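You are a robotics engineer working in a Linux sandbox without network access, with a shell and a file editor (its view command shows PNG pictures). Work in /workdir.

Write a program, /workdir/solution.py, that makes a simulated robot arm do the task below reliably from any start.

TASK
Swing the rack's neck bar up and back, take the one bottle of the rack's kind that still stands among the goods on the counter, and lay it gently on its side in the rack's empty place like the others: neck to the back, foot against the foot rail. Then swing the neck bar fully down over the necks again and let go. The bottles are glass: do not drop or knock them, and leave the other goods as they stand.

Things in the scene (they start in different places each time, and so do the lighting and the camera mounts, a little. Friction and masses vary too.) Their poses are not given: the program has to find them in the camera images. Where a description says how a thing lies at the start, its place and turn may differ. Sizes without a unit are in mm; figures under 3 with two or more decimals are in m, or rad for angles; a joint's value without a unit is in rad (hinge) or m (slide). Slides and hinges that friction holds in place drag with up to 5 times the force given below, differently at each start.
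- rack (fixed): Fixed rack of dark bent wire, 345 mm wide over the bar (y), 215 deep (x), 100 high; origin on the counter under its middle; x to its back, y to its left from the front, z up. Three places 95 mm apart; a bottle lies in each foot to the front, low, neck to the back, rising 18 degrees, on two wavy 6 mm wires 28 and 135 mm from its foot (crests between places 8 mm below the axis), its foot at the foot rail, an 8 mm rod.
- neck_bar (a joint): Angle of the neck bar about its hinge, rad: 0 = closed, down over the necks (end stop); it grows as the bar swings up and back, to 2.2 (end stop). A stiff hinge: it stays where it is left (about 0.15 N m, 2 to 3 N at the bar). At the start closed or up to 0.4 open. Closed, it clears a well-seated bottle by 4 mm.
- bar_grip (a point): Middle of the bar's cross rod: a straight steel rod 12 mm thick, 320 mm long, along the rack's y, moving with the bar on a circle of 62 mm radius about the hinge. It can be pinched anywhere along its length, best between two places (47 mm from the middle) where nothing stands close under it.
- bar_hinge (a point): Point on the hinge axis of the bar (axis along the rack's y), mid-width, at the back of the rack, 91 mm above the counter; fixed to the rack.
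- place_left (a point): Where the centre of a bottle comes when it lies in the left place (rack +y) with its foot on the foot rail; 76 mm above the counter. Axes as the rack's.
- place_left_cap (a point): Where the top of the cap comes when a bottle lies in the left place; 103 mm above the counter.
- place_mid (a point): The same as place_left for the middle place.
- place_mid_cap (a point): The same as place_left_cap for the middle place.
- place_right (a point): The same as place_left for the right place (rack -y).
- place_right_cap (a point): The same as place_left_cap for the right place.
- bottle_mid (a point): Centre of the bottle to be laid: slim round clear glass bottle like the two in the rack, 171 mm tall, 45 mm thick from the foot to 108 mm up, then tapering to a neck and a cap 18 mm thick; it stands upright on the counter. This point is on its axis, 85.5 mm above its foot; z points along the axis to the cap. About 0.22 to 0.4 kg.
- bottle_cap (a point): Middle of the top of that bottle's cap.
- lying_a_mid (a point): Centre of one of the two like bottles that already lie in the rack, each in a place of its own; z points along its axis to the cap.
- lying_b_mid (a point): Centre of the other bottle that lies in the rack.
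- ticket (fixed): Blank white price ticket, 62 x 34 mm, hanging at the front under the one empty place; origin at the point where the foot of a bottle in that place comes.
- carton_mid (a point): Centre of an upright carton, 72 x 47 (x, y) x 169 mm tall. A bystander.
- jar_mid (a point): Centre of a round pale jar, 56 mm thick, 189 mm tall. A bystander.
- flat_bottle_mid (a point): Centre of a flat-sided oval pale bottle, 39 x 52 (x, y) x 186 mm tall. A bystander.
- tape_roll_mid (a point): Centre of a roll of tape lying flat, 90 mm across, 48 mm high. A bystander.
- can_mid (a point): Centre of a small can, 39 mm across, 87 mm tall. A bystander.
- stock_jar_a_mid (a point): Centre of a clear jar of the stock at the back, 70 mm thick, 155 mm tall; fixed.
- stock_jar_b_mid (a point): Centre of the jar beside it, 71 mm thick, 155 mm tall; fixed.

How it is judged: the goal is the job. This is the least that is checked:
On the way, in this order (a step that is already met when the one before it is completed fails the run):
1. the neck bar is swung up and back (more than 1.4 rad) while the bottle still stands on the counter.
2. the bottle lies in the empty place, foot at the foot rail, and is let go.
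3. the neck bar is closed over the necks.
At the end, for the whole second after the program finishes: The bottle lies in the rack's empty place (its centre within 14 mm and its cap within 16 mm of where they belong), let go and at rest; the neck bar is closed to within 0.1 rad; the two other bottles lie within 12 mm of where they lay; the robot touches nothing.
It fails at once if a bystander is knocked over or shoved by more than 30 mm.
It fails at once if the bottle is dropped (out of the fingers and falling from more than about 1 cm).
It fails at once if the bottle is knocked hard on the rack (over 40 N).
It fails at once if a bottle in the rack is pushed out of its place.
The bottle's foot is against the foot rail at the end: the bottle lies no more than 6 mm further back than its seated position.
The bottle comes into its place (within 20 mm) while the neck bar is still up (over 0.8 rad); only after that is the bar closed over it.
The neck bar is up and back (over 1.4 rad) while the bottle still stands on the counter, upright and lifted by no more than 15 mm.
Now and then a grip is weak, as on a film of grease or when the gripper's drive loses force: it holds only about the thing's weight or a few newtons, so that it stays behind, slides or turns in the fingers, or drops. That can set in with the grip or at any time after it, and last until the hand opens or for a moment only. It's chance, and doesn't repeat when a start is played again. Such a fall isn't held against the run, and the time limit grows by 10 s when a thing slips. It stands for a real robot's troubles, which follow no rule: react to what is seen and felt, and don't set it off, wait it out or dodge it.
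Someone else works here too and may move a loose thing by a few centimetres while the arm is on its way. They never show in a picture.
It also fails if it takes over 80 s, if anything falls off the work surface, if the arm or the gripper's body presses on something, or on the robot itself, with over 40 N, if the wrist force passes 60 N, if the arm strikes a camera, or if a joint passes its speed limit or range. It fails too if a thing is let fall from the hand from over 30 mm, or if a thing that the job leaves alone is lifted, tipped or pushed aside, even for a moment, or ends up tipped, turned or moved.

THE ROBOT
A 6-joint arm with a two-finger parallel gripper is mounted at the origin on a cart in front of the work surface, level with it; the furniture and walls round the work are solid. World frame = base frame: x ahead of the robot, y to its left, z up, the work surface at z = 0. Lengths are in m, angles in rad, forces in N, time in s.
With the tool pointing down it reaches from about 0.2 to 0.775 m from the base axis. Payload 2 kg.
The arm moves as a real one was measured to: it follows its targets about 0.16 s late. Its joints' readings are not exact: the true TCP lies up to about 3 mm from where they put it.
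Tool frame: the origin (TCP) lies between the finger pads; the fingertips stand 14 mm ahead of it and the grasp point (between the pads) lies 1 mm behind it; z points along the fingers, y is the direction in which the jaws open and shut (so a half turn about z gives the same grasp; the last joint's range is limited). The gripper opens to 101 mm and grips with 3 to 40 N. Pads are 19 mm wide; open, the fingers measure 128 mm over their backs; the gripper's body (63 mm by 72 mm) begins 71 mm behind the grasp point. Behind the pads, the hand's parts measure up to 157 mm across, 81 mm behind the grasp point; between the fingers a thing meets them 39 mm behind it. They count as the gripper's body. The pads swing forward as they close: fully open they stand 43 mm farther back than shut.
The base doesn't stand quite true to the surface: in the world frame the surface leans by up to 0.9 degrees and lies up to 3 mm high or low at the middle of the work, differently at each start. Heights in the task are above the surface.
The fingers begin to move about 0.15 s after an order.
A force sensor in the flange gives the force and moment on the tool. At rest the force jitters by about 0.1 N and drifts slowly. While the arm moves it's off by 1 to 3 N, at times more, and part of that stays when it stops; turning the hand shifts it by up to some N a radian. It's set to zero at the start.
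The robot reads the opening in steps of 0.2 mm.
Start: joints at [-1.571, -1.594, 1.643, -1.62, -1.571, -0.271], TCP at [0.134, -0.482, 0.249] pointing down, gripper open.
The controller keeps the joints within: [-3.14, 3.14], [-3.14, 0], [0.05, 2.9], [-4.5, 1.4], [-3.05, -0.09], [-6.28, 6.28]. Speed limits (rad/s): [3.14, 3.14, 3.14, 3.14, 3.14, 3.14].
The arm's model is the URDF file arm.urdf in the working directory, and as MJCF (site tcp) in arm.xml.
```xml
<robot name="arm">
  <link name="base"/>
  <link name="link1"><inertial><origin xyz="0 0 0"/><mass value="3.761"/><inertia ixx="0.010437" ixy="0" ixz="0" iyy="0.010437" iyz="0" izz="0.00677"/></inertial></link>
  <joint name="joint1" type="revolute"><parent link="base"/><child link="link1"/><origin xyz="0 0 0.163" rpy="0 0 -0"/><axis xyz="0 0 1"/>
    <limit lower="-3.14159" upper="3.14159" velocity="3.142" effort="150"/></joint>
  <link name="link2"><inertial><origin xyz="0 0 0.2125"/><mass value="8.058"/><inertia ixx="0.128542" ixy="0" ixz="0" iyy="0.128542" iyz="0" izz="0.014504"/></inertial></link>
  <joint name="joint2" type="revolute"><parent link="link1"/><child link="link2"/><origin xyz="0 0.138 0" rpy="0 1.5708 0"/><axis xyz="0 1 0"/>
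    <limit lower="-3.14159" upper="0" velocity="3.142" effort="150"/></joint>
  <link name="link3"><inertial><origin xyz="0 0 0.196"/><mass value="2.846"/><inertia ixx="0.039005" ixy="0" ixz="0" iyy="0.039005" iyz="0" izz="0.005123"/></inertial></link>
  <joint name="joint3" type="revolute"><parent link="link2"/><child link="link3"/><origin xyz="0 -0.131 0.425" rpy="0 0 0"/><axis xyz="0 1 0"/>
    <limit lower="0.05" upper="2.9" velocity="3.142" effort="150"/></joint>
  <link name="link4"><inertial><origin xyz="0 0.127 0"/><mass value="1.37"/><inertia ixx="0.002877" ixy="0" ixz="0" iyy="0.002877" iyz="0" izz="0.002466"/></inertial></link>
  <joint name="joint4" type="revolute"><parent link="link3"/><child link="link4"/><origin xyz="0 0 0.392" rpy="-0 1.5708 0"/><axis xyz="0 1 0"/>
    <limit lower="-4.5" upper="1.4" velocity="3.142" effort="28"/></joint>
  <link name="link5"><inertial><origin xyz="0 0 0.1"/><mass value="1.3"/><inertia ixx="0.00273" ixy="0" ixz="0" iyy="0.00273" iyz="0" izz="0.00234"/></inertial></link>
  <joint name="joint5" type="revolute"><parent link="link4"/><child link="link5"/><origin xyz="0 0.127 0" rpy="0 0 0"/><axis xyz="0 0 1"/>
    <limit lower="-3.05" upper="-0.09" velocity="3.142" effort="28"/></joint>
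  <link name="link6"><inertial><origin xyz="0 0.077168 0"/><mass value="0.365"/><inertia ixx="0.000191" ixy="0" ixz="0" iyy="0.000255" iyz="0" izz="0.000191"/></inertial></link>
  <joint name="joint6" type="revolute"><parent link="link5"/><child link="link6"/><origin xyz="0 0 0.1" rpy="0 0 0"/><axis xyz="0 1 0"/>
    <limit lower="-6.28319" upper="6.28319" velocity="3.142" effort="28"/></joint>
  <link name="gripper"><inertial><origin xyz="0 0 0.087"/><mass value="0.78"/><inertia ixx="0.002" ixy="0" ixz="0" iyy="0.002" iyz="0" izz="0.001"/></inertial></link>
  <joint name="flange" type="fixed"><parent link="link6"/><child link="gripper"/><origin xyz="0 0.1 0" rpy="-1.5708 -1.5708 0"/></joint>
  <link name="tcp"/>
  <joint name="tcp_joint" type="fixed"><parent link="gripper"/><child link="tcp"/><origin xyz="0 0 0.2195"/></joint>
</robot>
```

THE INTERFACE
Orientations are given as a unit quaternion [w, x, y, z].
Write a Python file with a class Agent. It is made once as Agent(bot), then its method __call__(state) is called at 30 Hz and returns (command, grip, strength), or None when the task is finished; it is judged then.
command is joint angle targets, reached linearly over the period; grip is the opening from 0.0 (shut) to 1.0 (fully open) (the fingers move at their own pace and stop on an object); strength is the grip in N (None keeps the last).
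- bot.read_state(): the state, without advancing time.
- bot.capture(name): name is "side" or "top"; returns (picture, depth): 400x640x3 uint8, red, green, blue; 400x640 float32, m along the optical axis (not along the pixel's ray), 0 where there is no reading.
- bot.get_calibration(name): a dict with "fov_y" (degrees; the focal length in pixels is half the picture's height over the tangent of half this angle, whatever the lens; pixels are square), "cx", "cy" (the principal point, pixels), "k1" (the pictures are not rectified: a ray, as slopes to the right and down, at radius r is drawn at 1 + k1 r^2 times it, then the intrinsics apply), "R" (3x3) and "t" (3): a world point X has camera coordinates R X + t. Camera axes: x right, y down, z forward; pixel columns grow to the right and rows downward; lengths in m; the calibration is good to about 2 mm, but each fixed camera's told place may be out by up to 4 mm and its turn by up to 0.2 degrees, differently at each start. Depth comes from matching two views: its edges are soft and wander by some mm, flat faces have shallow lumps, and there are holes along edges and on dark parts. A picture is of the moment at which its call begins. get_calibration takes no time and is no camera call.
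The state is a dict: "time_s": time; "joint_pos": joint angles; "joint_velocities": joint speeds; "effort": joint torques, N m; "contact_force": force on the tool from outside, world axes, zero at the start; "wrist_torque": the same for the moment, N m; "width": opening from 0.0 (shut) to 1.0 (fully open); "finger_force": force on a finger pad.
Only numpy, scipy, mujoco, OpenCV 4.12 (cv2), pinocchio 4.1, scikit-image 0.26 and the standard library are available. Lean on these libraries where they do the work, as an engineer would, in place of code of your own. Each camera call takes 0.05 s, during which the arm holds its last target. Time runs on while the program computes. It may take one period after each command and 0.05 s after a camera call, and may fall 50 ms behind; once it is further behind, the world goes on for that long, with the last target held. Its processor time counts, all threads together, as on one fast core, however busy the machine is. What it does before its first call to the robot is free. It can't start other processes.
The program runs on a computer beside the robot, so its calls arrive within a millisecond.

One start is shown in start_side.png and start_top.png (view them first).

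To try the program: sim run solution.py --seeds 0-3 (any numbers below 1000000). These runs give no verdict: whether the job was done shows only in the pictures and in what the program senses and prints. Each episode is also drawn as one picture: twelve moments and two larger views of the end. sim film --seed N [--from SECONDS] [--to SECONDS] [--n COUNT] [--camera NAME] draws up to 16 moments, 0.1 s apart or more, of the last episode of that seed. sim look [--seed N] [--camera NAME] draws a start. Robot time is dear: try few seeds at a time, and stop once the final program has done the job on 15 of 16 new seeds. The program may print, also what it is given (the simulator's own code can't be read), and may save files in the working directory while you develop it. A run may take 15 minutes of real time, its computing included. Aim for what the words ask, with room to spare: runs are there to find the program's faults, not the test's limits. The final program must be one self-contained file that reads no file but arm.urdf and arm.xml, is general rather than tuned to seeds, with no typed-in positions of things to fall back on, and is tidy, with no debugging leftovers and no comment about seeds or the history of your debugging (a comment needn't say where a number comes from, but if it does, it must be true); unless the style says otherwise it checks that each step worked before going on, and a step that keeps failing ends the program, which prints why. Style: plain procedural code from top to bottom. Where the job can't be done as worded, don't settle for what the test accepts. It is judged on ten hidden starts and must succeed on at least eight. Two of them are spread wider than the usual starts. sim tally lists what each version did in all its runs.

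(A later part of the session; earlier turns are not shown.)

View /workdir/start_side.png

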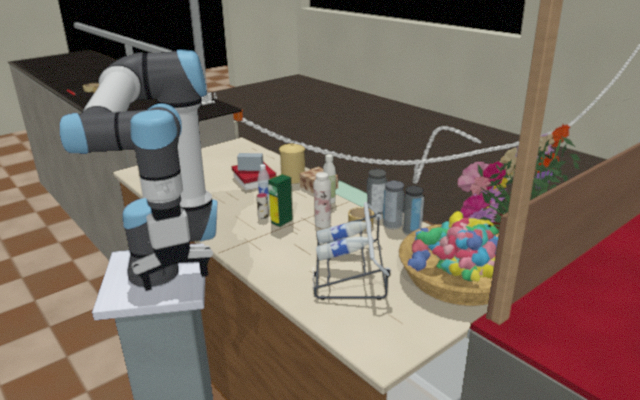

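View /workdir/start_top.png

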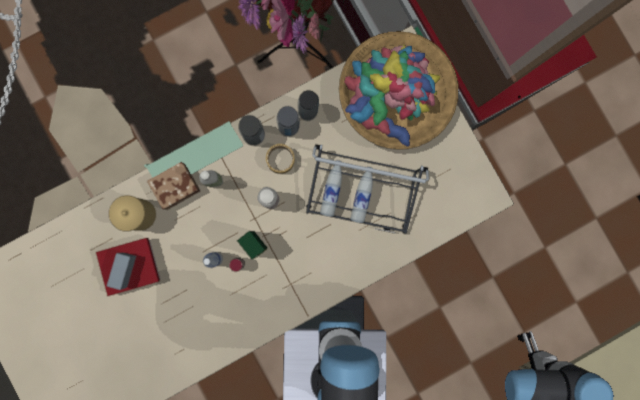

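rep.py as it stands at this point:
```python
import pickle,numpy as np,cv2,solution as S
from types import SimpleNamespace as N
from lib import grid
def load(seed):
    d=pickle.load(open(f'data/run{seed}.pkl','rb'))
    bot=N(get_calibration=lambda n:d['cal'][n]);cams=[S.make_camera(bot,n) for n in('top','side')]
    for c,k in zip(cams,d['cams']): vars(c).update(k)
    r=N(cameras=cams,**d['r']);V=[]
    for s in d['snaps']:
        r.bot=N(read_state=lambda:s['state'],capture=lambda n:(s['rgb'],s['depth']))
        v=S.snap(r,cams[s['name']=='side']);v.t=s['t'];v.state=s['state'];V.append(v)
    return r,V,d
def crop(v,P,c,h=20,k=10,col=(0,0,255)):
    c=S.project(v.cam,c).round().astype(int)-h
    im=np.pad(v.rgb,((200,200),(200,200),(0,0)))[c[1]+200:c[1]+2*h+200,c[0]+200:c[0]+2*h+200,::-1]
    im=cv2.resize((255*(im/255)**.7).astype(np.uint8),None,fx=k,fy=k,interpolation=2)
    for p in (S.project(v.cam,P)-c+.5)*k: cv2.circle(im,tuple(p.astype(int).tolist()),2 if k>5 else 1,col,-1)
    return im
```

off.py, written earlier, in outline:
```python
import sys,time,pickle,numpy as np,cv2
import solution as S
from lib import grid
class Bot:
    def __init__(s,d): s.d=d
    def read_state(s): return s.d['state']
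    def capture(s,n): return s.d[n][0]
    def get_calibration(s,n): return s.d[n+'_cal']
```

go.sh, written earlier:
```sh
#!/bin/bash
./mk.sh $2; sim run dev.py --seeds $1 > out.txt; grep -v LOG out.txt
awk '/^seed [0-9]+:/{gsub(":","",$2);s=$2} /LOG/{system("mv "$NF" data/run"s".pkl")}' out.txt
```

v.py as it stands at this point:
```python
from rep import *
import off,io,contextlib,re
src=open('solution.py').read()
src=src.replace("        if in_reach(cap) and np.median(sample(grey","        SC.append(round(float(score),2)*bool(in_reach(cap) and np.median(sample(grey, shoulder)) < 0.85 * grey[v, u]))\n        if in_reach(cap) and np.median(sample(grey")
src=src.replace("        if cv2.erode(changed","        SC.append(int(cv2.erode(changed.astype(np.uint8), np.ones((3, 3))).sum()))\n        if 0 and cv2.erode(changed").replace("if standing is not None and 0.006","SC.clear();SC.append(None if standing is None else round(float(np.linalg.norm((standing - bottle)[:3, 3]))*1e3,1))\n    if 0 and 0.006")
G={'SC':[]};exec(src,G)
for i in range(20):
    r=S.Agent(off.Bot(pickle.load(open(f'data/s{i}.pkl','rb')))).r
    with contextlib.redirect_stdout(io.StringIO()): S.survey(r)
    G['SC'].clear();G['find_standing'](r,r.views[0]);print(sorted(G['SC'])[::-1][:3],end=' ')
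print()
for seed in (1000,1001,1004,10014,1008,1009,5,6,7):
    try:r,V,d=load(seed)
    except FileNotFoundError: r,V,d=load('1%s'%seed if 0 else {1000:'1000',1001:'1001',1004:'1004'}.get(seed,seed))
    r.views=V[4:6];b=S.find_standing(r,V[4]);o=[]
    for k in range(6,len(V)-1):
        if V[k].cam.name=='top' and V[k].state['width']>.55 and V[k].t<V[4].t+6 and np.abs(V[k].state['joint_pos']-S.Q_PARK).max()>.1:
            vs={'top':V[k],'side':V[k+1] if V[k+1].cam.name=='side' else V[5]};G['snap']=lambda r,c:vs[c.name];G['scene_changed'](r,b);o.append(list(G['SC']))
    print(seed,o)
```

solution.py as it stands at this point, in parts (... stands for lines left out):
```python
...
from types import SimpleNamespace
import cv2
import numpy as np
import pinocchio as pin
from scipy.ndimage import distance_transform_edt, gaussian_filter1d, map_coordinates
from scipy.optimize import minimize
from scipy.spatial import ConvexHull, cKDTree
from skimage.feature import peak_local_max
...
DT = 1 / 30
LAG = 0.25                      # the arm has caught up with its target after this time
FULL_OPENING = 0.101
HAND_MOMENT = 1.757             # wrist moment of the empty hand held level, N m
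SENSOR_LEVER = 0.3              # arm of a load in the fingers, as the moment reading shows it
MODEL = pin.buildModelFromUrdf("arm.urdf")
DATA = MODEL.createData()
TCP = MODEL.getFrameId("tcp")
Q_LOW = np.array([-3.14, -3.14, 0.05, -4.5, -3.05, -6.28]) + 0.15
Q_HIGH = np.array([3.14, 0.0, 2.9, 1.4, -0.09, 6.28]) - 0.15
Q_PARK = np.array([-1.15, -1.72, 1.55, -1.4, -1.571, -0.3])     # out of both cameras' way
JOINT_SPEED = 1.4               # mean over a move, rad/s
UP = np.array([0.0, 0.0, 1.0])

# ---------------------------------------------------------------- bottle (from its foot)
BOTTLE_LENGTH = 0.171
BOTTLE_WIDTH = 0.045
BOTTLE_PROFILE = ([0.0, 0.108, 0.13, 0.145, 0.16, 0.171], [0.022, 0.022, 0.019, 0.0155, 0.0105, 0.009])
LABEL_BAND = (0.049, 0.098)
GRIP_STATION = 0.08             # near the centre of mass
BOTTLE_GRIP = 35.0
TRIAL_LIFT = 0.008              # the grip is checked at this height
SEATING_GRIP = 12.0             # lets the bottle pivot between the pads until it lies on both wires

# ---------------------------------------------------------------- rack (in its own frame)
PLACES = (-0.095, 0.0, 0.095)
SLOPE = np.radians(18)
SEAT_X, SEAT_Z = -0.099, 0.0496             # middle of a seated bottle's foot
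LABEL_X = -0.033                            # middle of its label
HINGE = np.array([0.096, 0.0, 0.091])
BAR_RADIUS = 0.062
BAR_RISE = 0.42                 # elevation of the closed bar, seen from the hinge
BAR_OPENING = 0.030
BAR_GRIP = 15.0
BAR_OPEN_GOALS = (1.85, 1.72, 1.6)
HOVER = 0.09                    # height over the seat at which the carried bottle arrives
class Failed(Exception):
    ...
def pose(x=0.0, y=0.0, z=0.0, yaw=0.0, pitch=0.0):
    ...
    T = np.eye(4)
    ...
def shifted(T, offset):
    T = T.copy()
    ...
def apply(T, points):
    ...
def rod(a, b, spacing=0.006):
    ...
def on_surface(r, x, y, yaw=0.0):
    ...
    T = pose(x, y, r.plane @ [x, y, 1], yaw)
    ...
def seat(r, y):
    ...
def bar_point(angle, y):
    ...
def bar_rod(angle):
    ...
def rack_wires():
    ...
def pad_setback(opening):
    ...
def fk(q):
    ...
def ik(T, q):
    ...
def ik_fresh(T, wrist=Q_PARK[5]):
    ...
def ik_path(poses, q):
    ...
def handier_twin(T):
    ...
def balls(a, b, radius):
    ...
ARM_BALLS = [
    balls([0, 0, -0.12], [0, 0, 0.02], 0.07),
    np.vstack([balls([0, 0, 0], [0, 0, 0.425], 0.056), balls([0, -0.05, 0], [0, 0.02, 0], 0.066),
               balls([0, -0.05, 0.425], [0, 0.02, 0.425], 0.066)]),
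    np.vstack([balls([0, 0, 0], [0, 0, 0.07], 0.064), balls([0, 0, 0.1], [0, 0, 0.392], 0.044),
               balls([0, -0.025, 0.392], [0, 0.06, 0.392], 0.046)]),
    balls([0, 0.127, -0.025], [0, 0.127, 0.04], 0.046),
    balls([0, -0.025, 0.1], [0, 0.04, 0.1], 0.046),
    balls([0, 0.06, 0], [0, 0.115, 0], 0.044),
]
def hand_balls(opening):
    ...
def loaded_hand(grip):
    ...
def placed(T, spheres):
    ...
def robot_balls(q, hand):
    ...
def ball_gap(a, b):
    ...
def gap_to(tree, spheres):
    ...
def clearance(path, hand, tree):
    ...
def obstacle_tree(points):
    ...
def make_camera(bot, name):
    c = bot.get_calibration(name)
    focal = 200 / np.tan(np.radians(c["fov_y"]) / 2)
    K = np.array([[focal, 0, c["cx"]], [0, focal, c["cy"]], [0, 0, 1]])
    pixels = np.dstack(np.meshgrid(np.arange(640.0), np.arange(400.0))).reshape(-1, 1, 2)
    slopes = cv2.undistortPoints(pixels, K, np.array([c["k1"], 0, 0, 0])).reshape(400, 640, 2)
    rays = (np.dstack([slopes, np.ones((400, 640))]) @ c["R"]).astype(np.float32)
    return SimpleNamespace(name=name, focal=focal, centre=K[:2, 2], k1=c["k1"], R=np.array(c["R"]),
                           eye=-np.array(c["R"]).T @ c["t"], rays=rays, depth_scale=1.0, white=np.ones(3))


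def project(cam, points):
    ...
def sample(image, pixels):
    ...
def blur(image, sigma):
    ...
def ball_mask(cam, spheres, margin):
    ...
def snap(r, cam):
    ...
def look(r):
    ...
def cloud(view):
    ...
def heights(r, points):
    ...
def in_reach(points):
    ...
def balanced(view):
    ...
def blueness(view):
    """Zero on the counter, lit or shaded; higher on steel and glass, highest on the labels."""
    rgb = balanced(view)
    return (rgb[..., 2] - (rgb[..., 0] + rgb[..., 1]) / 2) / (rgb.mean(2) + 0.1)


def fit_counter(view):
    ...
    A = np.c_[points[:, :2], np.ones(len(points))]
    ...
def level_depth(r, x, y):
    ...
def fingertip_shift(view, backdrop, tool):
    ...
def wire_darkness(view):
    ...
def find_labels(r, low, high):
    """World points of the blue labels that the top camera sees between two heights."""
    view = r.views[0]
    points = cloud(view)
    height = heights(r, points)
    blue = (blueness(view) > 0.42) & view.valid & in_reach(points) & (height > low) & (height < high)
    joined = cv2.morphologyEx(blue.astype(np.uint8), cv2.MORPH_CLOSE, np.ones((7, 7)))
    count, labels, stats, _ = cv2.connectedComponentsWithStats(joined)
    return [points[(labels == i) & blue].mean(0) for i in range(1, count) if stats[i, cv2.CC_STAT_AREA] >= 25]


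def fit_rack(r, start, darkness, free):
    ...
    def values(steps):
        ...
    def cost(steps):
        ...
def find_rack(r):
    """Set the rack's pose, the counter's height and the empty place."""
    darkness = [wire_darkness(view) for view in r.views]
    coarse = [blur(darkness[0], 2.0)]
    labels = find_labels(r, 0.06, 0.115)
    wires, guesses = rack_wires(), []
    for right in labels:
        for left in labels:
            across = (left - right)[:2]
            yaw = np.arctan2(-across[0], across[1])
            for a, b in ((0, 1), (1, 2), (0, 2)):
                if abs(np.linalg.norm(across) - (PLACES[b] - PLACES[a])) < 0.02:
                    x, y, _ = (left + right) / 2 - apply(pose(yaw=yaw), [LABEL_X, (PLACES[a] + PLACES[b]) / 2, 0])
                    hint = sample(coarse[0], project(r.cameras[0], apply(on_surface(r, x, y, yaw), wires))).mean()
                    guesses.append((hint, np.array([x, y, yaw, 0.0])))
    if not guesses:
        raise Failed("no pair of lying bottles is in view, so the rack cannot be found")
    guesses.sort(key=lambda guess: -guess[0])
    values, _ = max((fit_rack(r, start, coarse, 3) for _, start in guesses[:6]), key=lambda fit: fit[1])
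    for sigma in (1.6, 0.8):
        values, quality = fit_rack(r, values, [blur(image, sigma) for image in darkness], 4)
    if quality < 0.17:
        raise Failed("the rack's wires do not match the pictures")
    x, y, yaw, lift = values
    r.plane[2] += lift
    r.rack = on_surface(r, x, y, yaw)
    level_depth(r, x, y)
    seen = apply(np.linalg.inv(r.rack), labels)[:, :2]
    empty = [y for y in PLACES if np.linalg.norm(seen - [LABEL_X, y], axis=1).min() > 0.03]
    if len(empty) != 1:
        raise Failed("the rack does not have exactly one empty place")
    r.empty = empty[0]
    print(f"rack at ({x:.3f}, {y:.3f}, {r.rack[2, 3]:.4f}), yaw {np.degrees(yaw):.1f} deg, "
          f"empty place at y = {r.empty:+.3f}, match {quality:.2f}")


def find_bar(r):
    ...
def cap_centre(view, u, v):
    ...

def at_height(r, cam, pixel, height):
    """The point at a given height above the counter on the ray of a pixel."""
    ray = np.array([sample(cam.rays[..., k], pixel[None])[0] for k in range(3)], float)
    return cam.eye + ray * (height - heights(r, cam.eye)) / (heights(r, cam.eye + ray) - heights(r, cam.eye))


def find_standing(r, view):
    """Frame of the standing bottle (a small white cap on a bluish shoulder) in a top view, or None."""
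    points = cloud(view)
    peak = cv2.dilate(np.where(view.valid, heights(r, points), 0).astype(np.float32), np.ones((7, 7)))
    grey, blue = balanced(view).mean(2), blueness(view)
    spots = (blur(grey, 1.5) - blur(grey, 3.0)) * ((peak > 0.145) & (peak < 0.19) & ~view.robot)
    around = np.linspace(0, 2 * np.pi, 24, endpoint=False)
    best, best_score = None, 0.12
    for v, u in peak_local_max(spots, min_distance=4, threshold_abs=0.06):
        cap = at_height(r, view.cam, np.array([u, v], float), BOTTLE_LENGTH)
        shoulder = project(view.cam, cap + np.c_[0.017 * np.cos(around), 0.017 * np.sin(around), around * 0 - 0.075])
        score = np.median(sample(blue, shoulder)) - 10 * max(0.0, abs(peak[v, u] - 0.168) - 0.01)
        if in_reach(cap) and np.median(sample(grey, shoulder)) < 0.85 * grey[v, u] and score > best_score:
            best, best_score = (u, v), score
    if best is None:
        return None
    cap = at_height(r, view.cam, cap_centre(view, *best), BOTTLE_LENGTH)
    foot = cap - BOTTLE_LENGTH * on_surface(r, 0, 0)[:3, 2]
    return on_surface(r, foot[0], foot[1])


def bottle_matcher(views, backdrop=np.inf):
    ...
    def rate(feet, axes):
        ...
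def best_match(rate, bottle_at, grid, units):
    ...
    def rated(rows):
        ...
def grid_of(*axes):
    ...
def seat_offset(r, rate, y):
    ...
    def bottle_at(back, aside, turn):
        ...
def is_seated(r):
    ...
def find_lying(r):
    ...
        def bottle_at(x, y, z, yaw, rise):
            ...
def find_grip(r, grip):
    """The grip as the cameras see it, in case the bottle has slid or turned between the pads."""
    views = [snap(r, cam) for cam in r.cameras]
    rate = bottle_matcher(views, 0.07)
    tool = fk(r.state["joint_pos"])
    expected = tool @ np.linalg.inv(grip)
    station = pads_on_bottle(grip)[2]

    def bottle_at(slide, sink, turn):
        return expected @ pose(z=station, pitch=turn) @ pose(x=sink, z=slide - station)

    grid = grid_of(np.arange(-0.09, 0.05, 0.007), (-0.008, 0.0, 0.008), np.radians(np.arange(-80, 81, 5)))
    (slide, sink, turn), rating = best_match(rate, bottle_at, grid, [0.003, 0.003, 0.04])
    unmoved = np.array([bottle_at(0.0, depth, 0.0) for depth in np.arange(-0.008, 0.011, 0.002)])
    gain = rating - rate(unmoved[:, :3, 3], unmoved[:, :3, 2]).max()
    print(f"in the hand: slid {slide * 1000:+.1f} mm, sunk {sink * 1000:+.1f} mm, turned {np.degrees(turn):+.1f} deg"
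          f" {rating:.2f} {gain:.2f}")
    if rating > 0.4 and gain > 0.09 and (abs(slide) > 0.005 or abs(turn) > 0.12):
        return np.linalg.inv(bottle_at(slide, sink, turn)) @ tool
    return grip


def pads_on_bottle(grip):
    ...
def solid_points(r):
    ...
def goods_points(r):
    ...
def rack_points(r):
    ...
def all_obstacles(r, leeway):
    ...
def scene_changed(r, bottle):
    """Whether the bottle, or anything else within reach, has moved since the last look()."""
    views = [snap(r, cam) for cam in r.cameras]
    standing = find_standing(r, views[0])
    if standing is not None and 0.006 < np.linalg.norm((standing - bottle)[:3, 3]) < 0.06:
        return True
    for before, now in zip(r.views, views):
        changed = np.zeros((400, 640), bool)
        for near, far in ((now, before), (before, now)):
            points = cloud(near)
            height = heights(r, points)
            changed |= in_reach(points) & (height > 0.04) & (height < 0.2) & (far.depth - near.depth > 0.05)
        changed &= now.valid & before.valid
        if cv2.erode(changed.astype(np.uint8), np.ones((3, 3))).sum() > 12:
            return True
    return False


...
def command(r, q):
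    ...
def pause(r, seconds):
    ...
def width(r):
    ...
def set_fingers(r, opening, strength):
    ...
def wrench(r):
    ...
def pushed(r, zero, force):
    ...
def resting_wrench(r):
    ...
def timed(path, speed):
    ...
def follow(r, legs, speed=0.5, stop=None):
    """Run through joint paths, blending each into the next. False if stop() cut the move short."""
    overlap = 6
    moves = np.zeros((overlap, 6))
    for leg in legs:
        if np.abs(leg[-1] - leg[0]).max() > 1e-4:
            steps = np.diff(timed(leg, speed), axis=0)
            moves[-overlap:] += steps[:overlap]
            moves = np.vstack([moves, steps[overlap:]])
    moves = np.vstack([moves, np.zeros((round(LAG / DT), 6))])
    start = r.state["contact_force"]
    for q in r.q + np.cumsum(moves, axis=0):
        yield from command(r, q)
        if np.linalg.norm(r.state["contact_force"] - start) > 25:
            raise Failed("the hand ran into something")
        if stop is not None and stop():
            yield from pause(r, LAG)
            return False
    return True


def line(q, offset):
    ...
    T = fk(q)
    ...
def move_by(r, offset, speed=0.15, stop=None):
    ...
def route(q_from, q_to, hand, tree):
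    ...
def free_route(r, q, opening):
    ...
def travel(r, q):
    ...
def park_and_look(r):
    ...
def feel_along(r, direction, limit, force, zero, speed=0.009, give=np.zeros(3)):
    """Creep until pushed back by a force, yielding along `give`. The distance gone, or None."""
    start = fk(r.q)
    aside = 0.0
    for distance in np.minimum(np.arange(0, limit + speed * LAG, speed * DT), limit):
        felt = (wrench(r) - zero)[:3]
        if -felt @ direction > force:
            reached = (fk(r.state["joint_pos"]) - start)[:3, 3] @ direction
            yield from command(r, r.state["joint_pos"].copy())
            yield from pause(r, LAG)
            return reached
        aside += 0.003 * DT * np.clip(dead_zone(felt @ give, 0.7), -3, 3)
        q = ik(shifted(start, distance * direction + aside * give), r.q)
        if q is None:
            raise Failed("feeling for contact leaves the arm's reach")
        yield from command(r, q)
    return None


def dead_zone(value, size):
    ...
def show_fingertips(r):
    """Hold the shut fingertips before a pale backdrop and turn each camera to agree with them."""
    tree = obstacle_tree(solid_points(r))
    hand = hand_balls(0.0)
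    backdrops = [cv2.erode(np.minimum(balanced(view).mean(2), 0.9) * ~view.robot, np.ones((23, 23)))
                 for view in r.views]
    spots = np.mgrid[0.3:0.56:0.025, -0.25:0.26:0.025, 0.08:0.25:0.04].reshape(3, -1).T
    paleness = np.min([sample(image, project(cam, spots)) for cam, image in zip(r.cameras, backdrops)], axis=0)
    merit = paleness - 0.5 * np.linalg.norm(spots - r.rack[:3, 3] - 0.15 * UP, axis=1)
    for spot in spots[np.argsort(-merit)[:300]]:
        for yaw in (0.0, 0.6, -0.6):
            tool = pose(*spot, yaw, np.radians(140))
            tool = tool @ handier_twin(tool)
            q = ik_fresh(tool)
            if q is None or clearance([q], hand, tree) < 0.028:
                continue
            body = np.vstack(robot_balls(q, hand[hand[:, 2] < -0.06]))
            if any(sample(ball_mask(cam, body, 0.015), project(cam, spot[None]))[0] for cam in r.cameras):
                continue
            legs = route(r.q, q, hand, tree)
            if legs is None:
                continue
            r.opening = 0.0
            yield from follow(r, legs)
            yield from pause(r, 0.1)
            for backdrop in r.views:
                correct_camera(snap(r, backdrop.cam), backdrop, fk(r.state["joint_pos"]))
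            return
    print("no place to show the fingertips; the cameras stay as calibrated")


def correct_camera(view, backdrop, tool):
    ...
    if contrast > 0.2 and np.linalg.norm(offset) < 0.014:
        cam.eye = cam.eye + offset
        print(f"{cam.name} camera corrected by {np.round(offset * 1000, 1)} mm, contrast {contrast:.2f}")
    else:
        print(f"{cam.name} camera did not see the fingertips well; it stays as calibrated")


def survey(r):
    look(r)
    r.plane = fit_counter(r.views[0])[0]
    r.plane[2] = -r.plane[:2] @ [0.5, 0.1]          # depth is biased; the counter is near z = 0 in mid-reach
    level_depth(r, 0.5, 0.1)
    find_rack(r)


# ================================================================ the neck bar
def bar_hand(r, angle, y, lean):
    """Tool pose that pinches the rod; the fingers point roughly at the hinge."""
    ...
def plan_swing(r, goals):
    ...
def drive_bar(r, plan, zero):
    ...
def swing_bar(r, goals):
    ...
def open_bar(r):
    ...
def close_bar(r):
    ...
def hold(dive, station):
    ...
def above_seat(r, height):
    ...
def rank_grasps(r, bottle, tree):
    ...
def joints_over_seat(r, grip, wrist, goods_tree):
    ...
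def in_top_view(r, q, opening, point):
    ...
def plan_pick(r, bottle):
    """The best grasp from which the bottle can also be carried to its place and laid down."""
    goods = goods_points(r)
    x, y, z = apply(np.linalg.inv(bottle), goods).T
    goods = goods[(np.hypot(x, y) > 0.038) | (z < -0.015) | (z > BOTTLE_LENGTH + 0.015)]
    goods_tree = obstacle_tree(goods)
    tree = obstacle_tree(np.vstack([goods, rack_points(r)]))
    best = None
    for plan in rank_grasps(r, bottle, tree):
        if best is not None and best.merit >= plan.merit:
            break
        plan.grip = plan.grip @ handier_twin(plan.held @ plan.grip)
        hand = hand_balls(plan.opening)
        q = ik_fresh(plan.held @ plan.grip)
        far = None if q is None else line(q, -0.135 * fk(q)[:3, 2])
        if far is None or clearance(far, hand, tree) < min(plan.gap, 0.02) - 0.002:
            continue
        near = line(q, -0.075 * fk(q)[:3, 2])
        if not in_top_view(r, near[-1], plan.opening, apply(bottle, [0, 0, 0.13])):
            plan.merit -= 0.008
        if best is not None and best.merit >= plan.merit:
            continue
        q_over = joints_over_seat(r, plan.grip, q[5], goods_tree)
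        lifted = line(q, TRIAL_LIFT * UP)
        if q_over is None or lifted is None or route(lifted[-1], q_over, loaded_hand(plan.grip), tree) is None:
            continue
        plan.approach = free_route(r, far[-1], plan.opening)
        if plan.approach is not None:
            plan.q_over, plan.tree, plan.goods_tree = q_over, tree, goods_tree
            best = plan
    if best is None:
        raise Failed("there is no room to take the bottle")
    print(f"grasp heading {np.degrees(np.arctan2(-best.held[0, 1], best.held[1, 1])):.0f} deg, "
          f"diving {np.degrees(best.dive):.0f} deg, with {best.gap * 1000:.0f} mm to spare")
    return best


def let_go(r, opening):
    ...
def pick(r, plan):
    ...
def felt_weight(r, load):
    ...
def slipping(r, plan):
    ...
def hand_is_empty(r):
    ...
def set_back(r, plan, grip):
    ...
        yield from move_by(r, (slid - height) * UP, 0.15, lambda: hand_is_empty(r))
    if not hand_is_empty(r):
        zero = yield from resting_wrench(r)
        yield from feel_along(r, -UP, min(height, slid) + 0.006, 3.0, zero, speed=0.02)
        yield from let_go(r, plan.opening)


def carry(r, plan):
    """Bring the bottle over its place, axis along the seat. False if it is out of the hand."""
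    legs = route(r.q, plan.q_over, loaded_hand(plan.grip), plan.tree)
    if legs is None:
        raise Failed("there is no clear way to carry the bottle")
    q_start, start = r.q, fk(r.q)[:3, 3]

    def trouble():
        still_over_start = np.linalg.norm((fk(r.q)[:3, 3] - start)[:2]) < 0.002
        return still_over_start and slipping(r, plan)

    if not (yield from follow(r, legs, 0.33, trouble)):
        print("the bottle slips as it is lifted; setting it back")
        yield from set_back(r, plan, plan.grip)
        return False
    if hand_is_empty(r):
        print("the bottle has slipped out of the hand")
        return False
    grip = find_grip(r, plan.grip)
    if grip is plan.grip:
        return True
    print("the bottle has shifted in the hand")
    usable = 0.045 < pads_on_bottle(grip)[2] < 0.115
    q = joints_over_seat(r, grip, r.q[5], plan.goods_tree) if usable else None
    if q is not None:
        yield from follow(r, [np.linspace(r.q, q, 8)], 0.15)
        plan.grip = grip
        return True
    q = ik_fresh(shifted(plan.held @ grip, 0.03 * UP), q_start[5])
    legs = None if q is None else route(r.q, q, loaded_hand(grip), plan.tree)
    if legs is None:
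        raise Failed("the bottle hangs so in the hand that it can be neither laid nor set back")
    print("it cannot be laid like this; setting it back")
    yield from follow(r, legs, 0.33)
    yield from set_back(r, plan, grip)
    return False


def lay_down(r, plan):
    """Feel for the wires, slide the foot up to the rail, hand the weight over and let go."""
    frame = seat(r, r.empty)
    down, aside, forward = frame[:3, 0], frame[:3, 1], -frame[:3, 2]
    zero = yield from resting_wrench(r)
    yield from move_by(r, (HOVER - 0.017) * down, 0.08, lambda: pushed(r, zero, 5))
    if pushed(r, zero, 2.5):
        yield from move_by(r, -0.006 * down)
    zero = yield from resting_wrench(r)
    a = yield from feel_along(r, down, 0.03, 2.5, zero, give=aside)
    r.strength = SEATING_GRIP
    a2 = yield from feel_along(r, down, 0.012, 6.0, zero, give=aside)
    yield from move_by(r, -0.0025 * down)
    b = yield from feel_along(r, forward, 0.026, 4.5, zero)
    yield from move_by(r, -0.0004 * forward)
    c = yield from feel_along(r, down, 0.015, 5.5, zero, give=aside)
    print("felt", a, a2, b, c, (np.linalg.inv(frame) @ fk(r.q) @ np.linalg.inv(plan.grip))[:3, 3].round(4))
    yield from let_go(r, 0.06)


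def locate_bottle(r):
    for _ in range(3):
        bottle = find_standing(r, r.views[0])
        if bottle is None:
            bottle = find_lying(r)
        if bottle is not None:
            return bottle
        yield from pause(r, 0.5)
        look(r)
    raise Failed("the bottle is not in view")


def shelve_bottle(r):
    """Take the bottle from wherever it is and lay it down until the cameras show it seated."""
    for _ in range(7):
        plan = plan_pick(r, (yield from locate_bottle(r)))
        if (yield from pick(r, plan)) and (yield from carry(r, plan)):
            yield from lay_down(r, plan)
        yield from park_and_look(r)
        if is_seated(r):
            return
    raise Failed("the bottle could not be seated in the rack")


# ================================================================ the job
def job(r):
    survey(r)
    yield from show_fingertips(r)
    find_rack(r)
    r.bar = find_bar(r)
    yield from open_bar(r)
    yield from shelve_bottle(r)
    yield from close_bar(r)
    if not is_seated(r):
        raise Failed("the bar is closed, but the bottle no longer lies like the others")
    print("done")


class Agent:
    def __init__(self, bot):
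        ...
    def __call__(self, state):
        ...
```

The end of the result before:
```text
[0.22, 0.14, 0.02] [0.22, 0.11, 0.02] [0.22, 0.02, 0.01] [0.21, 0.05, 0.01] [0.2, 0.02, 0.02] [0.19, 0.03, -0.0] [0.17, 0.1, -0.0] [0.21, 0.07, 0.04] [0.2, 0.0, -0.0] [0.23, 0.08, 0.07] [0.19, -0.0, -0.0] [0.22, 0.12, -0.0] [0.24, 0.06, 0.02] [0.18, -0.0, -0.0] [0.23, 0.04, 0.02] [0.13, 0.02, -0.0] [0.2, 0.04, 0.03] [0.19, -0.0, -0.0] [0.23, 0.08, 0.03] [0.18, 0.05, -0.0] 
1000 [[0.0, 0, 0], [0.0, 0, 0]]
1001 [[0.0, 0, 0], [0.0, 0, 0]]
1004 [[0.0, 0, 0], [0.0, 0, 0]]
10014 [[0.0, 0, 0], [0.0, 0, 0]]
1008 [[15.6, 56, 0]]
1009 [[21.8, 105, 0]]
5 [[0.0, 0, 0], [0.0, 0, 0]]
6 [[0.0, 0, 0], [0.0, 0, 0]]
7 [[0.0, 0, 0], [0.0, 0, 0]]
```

```bash
cd /workdir; cat > v.py <<'E'
from rep import *
import off,io,contextlib,re
src=open('solution.py').read()
src=src.replace("        if in_reach(cap) and np.median(sample(grey","        if in_reach(cap) and np.median(sample(grey, shoulder)) < 0.85 * grey[v, u]: SC.append(np.r_[score,np.median(sample(blue,shoulder)),cap[:2],spots[v,u],blue[v,u],peak[v,u],heights(r,points[v,u]),np.median(sample(grey, shoulder))/grey[v,u]])\n        if in_reach(cap) and np.median(sample(grey")
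G={'SC':[]};exec(src,G);np.set_printoptions(precision=3,suppress=True,linewidth=200)
for i in range(20):
    r=S.Agent(off.Bot(pickle.load(open(f'data/s{i}.pkl','rb')))).r
    with contextlib.redirect_stdout(io.StringIO()): S.survey(r)
    G['SC'].clear();G['find_standing'](r,r.views[0]);A=np.array(sorted(G['SC'],key=lambda a:-a[0]));b=A[0,2:4].copy()
    v=r.views[0];gl=np.median([S.sample(S.blueness(v),S.project(v.cam,S.apply(S.seat(r,y),S.rod([0,0,.105],[0,0,.13])))) for y in S.PLACES if y!=r.empty])
    print(i,'glass %.2f'%gl,np.delete(A[0],[2,3]),'|',*[np.r_[a[0],np.linalg.norm(a[2:4]-b),a[4:]] for a in A[1:] if a[0]>.045 ],'| flat',[a[1].round(2) for a in A[1:] if a[4]>.1 and a[6]>.172 and a[7]>.15])
E
python3 v.py | sed 's/np.float64//g'
```

```text
0 glass 0.16 [0.224 0.224 0.237 0.156 0.174 0.16  0.454] | [0.142 0.305 0.132 0.009 0.156 1.688 0.505] | flat [(0.1), (0.01)]
1 glass 0.15 [0.218 0.218 0.251 0.156 0.171 0.164 0.48 ] | [0.106 0.354 0.146 0.001 0.154 0.018 0.495] | flat [(0.1)]
2 glass 0.15 [0.22  0.22  0.219 0.153 0.173 0.167 0.359] | | flat [(0.09)]
3 glass 0.16 [0.209 0.209 0.24  0.149 0.172 0.171 0.453] | [0.052 0.359 0.147 0.002 0.149 1.71  0.516] | flat [(0.1)]
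4 glass 0.15 [0.204 0.204 0.196 0.16  0.174 0.162 0.435] | | flat [(0.08)]
5 glass 0.16 [0.195 0.195 0.186 0.184 0.166 0.163 0.402] | | flat [(0.06)]
6 glass 0.12 [0.168 0.168 0.148 0.124 0.173 0.173 0.499] | [0.099 0.188 0.061 0.003 0.157 1.708 0.551] | flat [(0.07)]
7 glass 0.17 [0.21  0.21  0.256 0.165 0.173 0.171 0.383] | [0.071 0.318 0.135 0.001 0.155 1.684 0.421] | flat [(0.1), (0.1)]
8 glass 0.21 [0.205 0.205 0.229 0.222 0.173 0.162 0.441] | | flat [(0.07)]
9 glass 0.16 [0.231 0.231 0.199 0.17  0.169 0.162 0.409] | [ 0.076  0.368  0.068 -0.003  0.15   0.011  0.498] [0.074 0.383 0.141 0.005 0.151 0.026 0.506] | flat [(0.1)]
10 glass 0.15 [0.19  0.19  0.246 0.147 0.171 0.16  0.513] | | flat [(0.09)]
11 glass 0.15 [0.223 0.223 0.233 0.154 0.17  0.17  0.407] | [0.122 0.285 0.145 0.004 0.155 1.679 0.503] | flat [(0.1)]
12 glass 0.15 [0.243 0.243 0.226 0.149 0.176 0.166 0.403] | [0.056 0.32  0.106 0.003 0.149 0.044 0.509] | flat [(0.1)]
13 glass 0.15 [0.18  0.18  0.184 0.145 0.17  0.167 0.48 ] | | flat []
14 glass 0.17 [0.234 0.234 0.242 0.155 0.17  0.152 0.486] | | flat [(0.1)]
15 glass 0.10 [0.13  0.13  0.189 0.117 0.176 0.176 0.517] | | flat [(0.04)]
16 glass 0.17 [0.197 0.197 0.186 0.171 0.172 0.166 0.409] | | flat []
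17 glass 0.20 [0.188 0.188 0.236 0.16  0.175 0.169 0.445] | | flat [(0.08)]
18 glass 0.16 [0.228 0.228 0.265 0.153 0.177 0.166 0.426] | [0.083 0.414 0.146 0.002 0.15  1.708 0.493] | flat [(0.1)]
19 glass 0.18 [0.178 0.178 0.227 0.148 0.171 0.171 0.448] | [0.054 0.151 0.093 0.005 0.15  1.717 0.539] | flat [(0.08)]
```

```bash
cd /workdir; python3 - <<'E'
exec(open('ed.py').read())
rep("rays=rays, depth_scale=1.0, white=np.ones(3))","rays=rays,\n                           depth_scale=1.0, white=np.ones(3), blue_gain=1.0)")
rep("return (rgb[..., 2] - (rgb[..., 0]","return view.cam.blue_gain * (rgb[..., 2] - (rgb[..., 0]")
rep("(blueness(view) > 0.42)","(blueness(view) > 0.36)")
rep("    r.empty = empty[0]\n",'''    r.empty = empty[0]
    shoulders = np.vstack([apply(seat(r, y), rod(0.108 * UP, 0.13 * UP)) for y in PLACES if y != r.empty])
    for view in r.views:            # some lights wash out the tint of the glass
        tint = np.median(sample(blueness(view), project(view.cam, shoulders))) / view.cam.blue_gain
        view.cam.blue_gain = GLASS_TINT / float(np.clip(tint, 0.07, GLASS_TINT))
''')
rep("LABEL_BAND = (0.049, 0.098)\n","LABEL_BAND = (0.049, 0.098)\nGLASS_TINT = 0.155              # blueness() of the bare glass\n")
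rep("((peak > 0.145) & (peak < 0.19) & ~view.robot)","((peak > 0.145) & (peak < 0.19) & (blue > 0.07) & ~view.robot)")
save()
E
OMP_NUM_THREADS=1 python3 off.py | grep -vE "^(tips|---|t )" | sed 's/rack at.*empty/empty/; s/swing.*//' | paste - - - - | cut -c1-170
cat > inj2.tmpl <<'E'

_carry=carry; _I={}
def carry(r,plan):
    if not _I:
        _I['x']=1; true=plan.grip
        plan.grip=pose(z=0.08+DS,pitch=DP)@pose(z=-0.08)@true
        plan.q_over=ik(above_seat(r,HOVER)@plan.grip,plan.q_over)
        if BACK:
            global joints_over_seat
            j=joints_over_seat
            def once(*a):
                global joints_over_seat
                joints_over_seat=j
            joints_over_seat=once
    return (yield from _carry(r,plan))
E
t(){ sed "s/DS/$2/; s/DP/$3/; s/BACK/$4/" inj2.tmpl > inj.py; ./go.sh $1 inj.py | grep -vE "corrected|rack at"; }
t 12 -0.02 -0.35 0; t 13 -0.015 -0.25 1
```

```text
empty place at y = +0.095, match 0.30	bar 0.19 [0.567 0.312 0.005] 	seated False lying False	grasp heading 0 deg, diving 63 deg, with 25 mm to spare
empty place at y = -0.095, match 0.26	bar 0.21 [ 0.501  0.309 -0.007] 	seated False lying False	grasp heading 30 deg, diving 45 deg, with 8 mm to spare
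empty place at y = +0.000, match 0.28	bar 0.25 [0.436 0.336 0.007] 	seated False lying False	grasp heading -10 deg, diving 45 deg, with 25 mm to spare
empty place at y = +0.000, match 0.35	bar 0.27 [ 0.488  0.277 -0.005] 	seated False lying False	grasp heading -40 deg, diving 55 deg, with 25 mm to spare
empty place at y = -0.095, match 0.31	bar 0.39 [0.473 0.327 0.002] 	seated False lying False	grasp heading 150 deg, diving 45 deg, with 16 mm to spare
empty place at y = +0.095, match 0.34	bar 0.19 [0.419 0.521 0.006] 	seated False lying False	grasp heading 30 deg, diving 45 deg, with 25 mm to spare
empty place at y = +0.000, match 0.29	bar 0.09 [0.645 0.256 0.006] 	seated False lying False	grasp heading 30 deg, diving 63 deg, with 25 mm to spare
empty place at y = +0.000, match 0.31	bar 0.25 [0.457 0.296 0.001] 	seated False lying False	grasp heading -30 deg, diving 45 deg, with 20 mm to spare
empty place at y = +0.000, match 0.28	bar 0.27 [ 0.563  0.235 -0.005] 	seated False lying False	grasp heading 40 deg, diving 45 deg, with 25 mm to spare
empty place at y = +0.095, match 0.29	bar 0.30 [ 0.491  0.347 -0.   ] 	seated False lying False	grasp heading -10 deg, diving 45 deg, with 25 mm to spare
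empty place at y = +0.000, match 0.24	bar 0.04 [0.505 0.18  0.006] 	seated False lying False	grasp heading 90 deg, diving 45 deg, with 25 mm to spare
empty place at y = -0.095, match 0.24	bar 0.33 [0.55  0.257 0.   ] 	seated False lying False	grasp heading -10 deg, diving 55 deg, with 25 mm to spare
empty place at y = -0.095, match 0.33	bar 0.39 [ 0.54   0.302 -0.003] 	seated False lying False	grasp heading 40 deg, diving 45 deg, with 24 mm to spare
empty place at y = +0.095, match 0.28	bar 0.33 [0.407 0.424 0.003] 	seated False lying False	grasp heading 10 deg, diving 45 deg, with 25 mm to spare
empty place at y = +0.000, match 0.34	bar 0.39 [ 0.545  0.336 -0.005] 	seated False lying False	grasp heading 100 deg, diving 63 deg, with 12 mm to spare
empty place at y = +0.000, match 0.30	bar 0.07 [ 0.562  0.19  -0.003] 	seated False lying False	grasp heading -10 deg, diving 63 deg, with 25 mm to spare
empty place at y = -0.095, match 0.33	bar 0.10 [ 0.643  0.305 -0.   ] 	seated False lying False	grasp heading 80 deg, diving 45 deg, with 25 mm to spare
empty place at y = -0.095, match 0.32	bar 0.27 [ 0.427  0.292 -0.002] 	seated False lying False	grasp heading 10 deg, diving 45 deg, with 25 mm to spare
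empty place at y = -0.095, match 0.31	bar 0.25 [0.403 0.223 0.002] 	seated False lying False	grasp heading -10 deg, diving 45 deg, with 25 mm to spare
empty place at y = -0.095, match 0.30	bar 0.15 [ 0.669  0.159 -0.002] 	seated False lying False	grasp heading -10 deg, diving 45 deg, with 25 mm to spare
seed 12: ran (45.12 s, 0.92 s of it while the program computed)
  peaks (forces smoothed over 0.04 s; joint_speed as a share of its limit): {'wrist_N': 25.37, 'joint_speed': 0.55}
  printed:
    [8.1] bar swung to 1.83 rad against 11.9 N
    [11.1] bar seen at 1.84 rad
    [11.1] grasp heading 40 deg, diving 45 deg, with 23 mm to spare
    [17.9] lifted 3.6 N, pads press with 34 N
    [20.7] in the hand: slid -18.7 mm, sunk +2.0 mm, turned -19.9 deg 0.62 0.42
    [20.7] the bottle has shifted in the hand
    [29.4] felt 0.013703974984935396 0.0020862553389720748 0.006719613159195286 0.003706644853326687 [ 0.0002 -0.0015  0.0012]
    [32.1] bottle in the place: -2.3 mm back, -0.5 mm aside, turned +0.2 deg against the others
    [40.7] bar swung to -0.10 rad against 13.0 N
    [43.7] bar seen at 0.01 rad
    [43.7] bottle in the place: -2.0 mm back, -0.8 mm aside, turned +0.3 deg against the others
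    [43.7] done
seed 12 drawn, picture: /workdir/pics/film_39_12.png
1 run
seed 13: ran (73.21 s, 1.94 s of it while the program computed)
  peaks (forces smoothed over 0.04 s; joint_speed as a share of its limit): {'wrist_N': 18.31, 'joint_speed': 0.62}; upsets: ['bottle was moved 32 mm at 13.6 s']
  printed:
    [8.4] bar swung to 1.83 rad against 6.2 N
    [11.5] bar seen at 1.84 rad
    [11.5] grasp heading 10 deg, diving 45 deg, with 25 mm to spare
    [14.5] something has been moved; looking again
    [17.2] grasp heading -50 deg, diving 45 deg, with 25 mm to spare
    [24.6] lifted 2.7 N, pads press with 34 N
    [27.8] in the hand: slid -17.8 mm, sunk +6.5 mm, turned -13.5 deg 0.55 0.25
    [27.8] the bottle has shifted in the hand
    [27.8] it cannot be laid like this; setting it back
    [37.6] grasp heading -30 deg, diving 45 deg, with 25 mm to spare
    [45.0] lifted 2.6 N, pads press with 33 N
    [48.0] in the hand: slid -0.6 mm, sunk +7.3 mm, turned +0.0 deg 0.86 0.02
    [55.8] felt 0.006761440415528399 0.002366411462675374 0.011936475664085759 0.0039575603067666595 [-0.0063 -0.0013 -0.0039]
    [59.9] bottle in the place: -0.3 mm back, -0.1 mm aside, turned +0.7 deg against the others
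    [68.6] bar swung to -0.09 rad against 8.3 N
    [71.7] bar seen at 0.01 rad
    [71.7] bottle in the place: -1.8 mm back, -1.0 mm aside, turned +1.3 deg against the others
    [71.7] done
seed 13 drawn, picture: /workdir/pics/film_40_13.png
1 run
```

```bash
cd /workdir; python3 - <<'E'
exec(open('ed.py').read())
between("def carry(r, plan):","def locate_bottle",'''def carry(r, plan):
    """Lift the bottle out and turn it over its place. If it slips on the way up: set it back, False."""
    legs = route(r.q, plan.q_over, loaded_hand(plan.grip), plan.tree)
    if legs is None:
        raise Failed("there is no clear way to carry the bottle")
    start = fk(r.q)[:3, 3]

    def slips_over_start():
        return np.linalg.norm((fk(r.q)[:3, 3] - start)[:2]) < 0.002 and slipping(r, plan)

    if (yield from follow(r, legs, 0.33, slips_over_start)):
        return True
    print("the bottle slips as it is lifted; setting it back")
    yield from set_back(r, plan, plan.grip)
    return False


def line_up(r, plan):
    """Make up for any shift of the bottle in the hand. False if it is lost or had to be set back."""
    if hand_is_empty(r):
        print("the bottle has slipped out of the hand")
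        return False
    grip = find_grip(r, plan.grip)
    if grip is plan.grip:
        return True
    on_the_body = 0.045 < pads_on_bottle(grip)[2] < 0.115
    q = joints_over_seat(r, grip, r.q[5], plan.goods_tree) if on_the_body else None
    if q is not None:
        yield from follow(r, [np.linspace(r.q, q, 8)], 0.15)
        plan.grip, plan.q_over = grip, q
        return True
    q = ik_fresh(shifted(plan.held @ grip, 0.03 * UP), plan.wrist)
    legs = None if q is None else route(r.q, q, loaded_hand(grip), plan.tree)
    if legs is None:
        raise Failed("the bottle hangs so in the hand that it can be neither laid nor set back")
    print("it cannot be laid like this; setting it back")
    yield from follow(r, legs, 0.33)
    yield from set_back(r, plan, grip)
    return False


def lower_onto_wires(r, plan):
    """Lower the bottle until both wires bear it. The wrench of the free bottle, or None if they do not."""
    down, aside = seat(r, r.empty)[:3, :2].T

    def height():
        return (seat(r, r.empty) @ plan.grip - fk(r.q))[:3, 3] @ down

    zero = yield from resting_wrench(r)
    if not (yield from move_by(r, (height() - 0.017) * down, 0.08, lambda: pushed(r, zero, 5))):
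        yield from move_by(r, -0.015 * down)
    zero = yield from resting_wrench(r)
    if (yield from feel_along(r, down, height() + 0.013, 2.5, zero, give=aside)):
        r.strength = SEATING_GRIP
        yield from feel_along(r, down, height() + 0.013, 6.0, zero, give=aside)
        if height() < 0.02:
            return zero
    return None


def lay_down(r, plan):
    """Lay the bottle on the wires, slide its foot up to the rail, hand its weight over and let go."""
    down, aside, back = seat(r, r.empty)[:3, :3].T
    for _ in range(3):
        if not (yield from line_up(r, plan)):
            return
        zero = yield from lower_onto_wires(r, plan)
        if zero is not None:
            yield from move_by(r, -0.0025 * down)
            at_rail = yield from feel_along(r, -back, 0.026, 4.5, zero)
            print("the foot is at the rail" if at_rail else "the foot rail was not felt")
            yield from move_by(r, 0.0004 * back)
            yield from feel_along(r, down, 0.015, 5.5, zero, give=aside)
            yield from let_go(r, 0.06)
            return
        print("the wires were not felt where they should be; lifting again")
        r.strength = BOTTLE_GRIP
        yield from move_by(r, (fk(plan.q_over) - fk(r.q))[:3, 3])
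    raise Failed("the bottle does not come to rest on the wires")


''')
rep("plan.q_over, plan.tree, plan.goods_tree = q_over, tree, goods_tree","plan.wrist, plan.q_over, plan.tree, plan.goods_tree = q[5], q_over, tree, goods_tree")
between('    """Creep until pushed back',"    start = fk(r.q)",'    """Creep until pushed back by a force, yielding along `give`. False if the limit comes first."""\n')
rep('''            reached = (fk(r.state["joint_pos"]) - start)[:3, 3] @ direction\n''',"")
rep("            return reached\n","            return True\n")
rep("        yield from command(r, q)\n    return None\n","        yield from command(r, q)\n    return False\n")
between('    print(f"in the hand: slid',"        return np.linalg.inv(bottle_at(",'''    if rating > 0.4 and gain > 0.09 and (abs(slide) > 0.005 or abs(turn) > 0.12):
        print(f"the bottle has slid {slide * 1000:+.0f} mm and turned {np.degrees(turn):+.0f} deg in the hand")
''')
rep("    tree = obstacle_tree(solid_points(r))\n","    tree = all_obstacles(r, 0.0)\n")
rep("legs = route(r.q, q, hand, tree)\n","legs = free_route(r, q, 0.0)\n")
rep("    level_depth(r, 0.5, 0.1)\n    find_rack(r)\n","    level_depth(r, 0.5, 0.1)\n    find_rack(r)\n    r.bar = find_bar(r)\n    yield from show_fingertips(r)\n    find_rack(r)\n    r.bar = find_bar(r)\n")
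rep("def survey(r):\n",'def survey(r):\n    """Find the counter, the rack and its bar; then again once the cameras agree with the arm."""\n')
rep("    survey(r)\n    yield from show_fingertips(r)\n    find_rack(r)\n    r.bar = find_bar(r)\n","    yield from survey(r)\n")
save()
E
cat > v.py <<'E'
from rep import *
r,V,d=load('1000');r.views=V[:2];r.plane=np.zeros(3)
S.goods_points=lambda r:np.array([[2,2,.05]]);tree=S.obstacle_tree(S.goods_points(r))
for x in (.38,.42,.46,.6,.63,.66,.69):
  for y in (-.2,0,.15):
    o=[]
    for yaw in (-45,-20,0,25,55):
        r.rack=S.on_surface(r,x,y,np.radians(yaw));r.bar=0;r.empty=-.095 if y<0 else .095
        try:p=S.plan_swing(r,S.BAR_OPEN_GOALS);r.bar=p.goal;S.plan_swing(r,(0.,));a='%.2f/%+.2f/%02.0f'%(p.goal,p.lean,p.gap*1e3)
        except S.Failed:a='FAIL';r.bar=1.6
        o.append(a+':'+''.join('y' if S.joints_over_seat(r,S.hold(np.radians(k),.08),0,tree) is not None else '-' for k in (35,45,55,63)))
    print(x,y,*o,sep='\t')
E
python3 v.py
```

```text
0.38	-0.2	1.85/+0.40/20:yyyy	1.85/+0.40/20:yyyy	1.85/+0.40/20:yyyy	1.85/+0.40/20:yyyy	1.85/+0.40/20:yyyy
0.38	0	1.85/+0.40/20:yyyy	1.85/+0.40/20:yyyy	1.85/+0.40/20:yyyy	1.85/+0.40/20:yyyy	1.85/+0.40/20:yyyy
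0.38	0.15	1.85/+0.40/20:yyyy	1.85/+0.40/20:yyyy	1.85/+0.40/20:yyyy	1.85/+0.40/20:yyyy	1.85/+0.40/20:yyyy
0.42	-0.2	1.85/+0.40/20:yyyy	1.85/+0.40/20:yyyy	1.85/+0.40/20:yyyy	1.85/+0.40/20:yyyy	1.85/+0.40/20:yyyy
0.42	0	1.85/+0.40/20:yyyy	1.85/+0.40/20:yyyy	1.85/+0.40/20:yyyy	1.85/+0.40/20:yyyy	1.85/+0.40/20:yyyy
0.42	0.15	1.85/+0.40/20:yyyy	1.85/+0.40/20:yyyy	1.85/+0.40/20:yyyy	1.85/+0.40/20:yyyy	1.85/+0.40/20:yyyy
0.46	-0.2	1.85/+0.40/20:yyyy	1.85/+0.40/20:yyyy	1.85/+0.40/20:yyyy	1.85/+0.40/20:yyyy	1.85/+0.40/20:yyyy
0.46	0	1.85/+0.40/20:yyyy	1.85/+0.40/20:yyyy	1.85/+0.40/20:yyyy	1.85/+0.40/20:yyyy	1.85/+0.40/20:yyyy
0.46	0.15	1.85/+0.40/20:yyyy	1.85/+0.40/20:yyyy	1.85/+0.40/20:yyyy	1.85/+0.40/20:yyyy	1.85/+0.40/20:yyyy
0.6	-0.2	1.85/+0.20/20:yyyy	1.85/+0.00/20:yyy-	1.85/+0.20/20:yy--	1.72/+0.40/20:yyy-	1.85/+0.40/20:yyyy
0.6	0	1.85/+0.40/20:yyyy	1.85/+0.20/20:yyy-	1.85/+0.20/20:yyy-	1.85/+0.20/20:yyyy	1.85/+0.40/20:yyyy
0.6	0.15	1.85/+0.40/20:yyyy	1.85/+0.20/20:yyy-	1.85/+0.20/20:yyy-	1.85/+0.20/20:yyy-	1.72/+0.40/20:yyyy
0.63	-0.2	1.85/+0.00/20:yyy-	1.85/+0.00/20:yy--	1.85/+0.00/20:yy--	1.85/+0.20/20:yy--	1.85/+0.40/20:yyyy
0.63	0	1.72/+0.40/20:yyy-	1.85/+0.20/20:yy--	1.85/+0.00/20:yyy-	1.85/+0.20/20:yyyy	1.85/+0.40/20:yyyy
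0.63	0.15	1.85/+0.40/20:yyy-	1.85/+0.20/20:yy--	1.85/+0.00/20:yy--	1.85/+0.00/20:yyy-	1.85/+0.20/20:yyyy
0.66	-0.2	1.85/+0.00/20:yy--	1.85/+0.00/20:yy--	1.85/+0.00/20:y---	1.85/+0.00/20:y---	1.85/+0.40/20:yyyy
0.66	0	1.85/+0.20/20:yy--	1.85/+0.00/20:yy--	1.85/+0.00/20:yy--	1.85/+0.00/20:yyy-	1.85/+0.40/20:yyyy
0.66	0.15	1.72/+0.40/20:yy--	1.85/+0.00/20:y---	1.85/+0.00/20:yy--	1.85/+0.00/20:yy--	1.85/+0.20/20:yyyy
0.69	-0.2	1.85/+0.00/20:yy--	1.85/-0.15/20:y---	1.85/-0.15/20:y---	1.85/+0.00/20:y---	1.85/+0.40/20:yy--
0.69	0	1.85/+0.20/20:y---	1.85/+0.00/20:y---	1.85/+0.00/20:yy--	1.85/+0.00/20:yy--	1.85/+0.20/20:yyyy
0.69	0.15	1.85/+0.20/20:y---	1.85/+0.00/20:y---	1.85/+0.00/20:y---	1.85/+0.00/20:yy--	1.85/+0.00/20:yyy-
```

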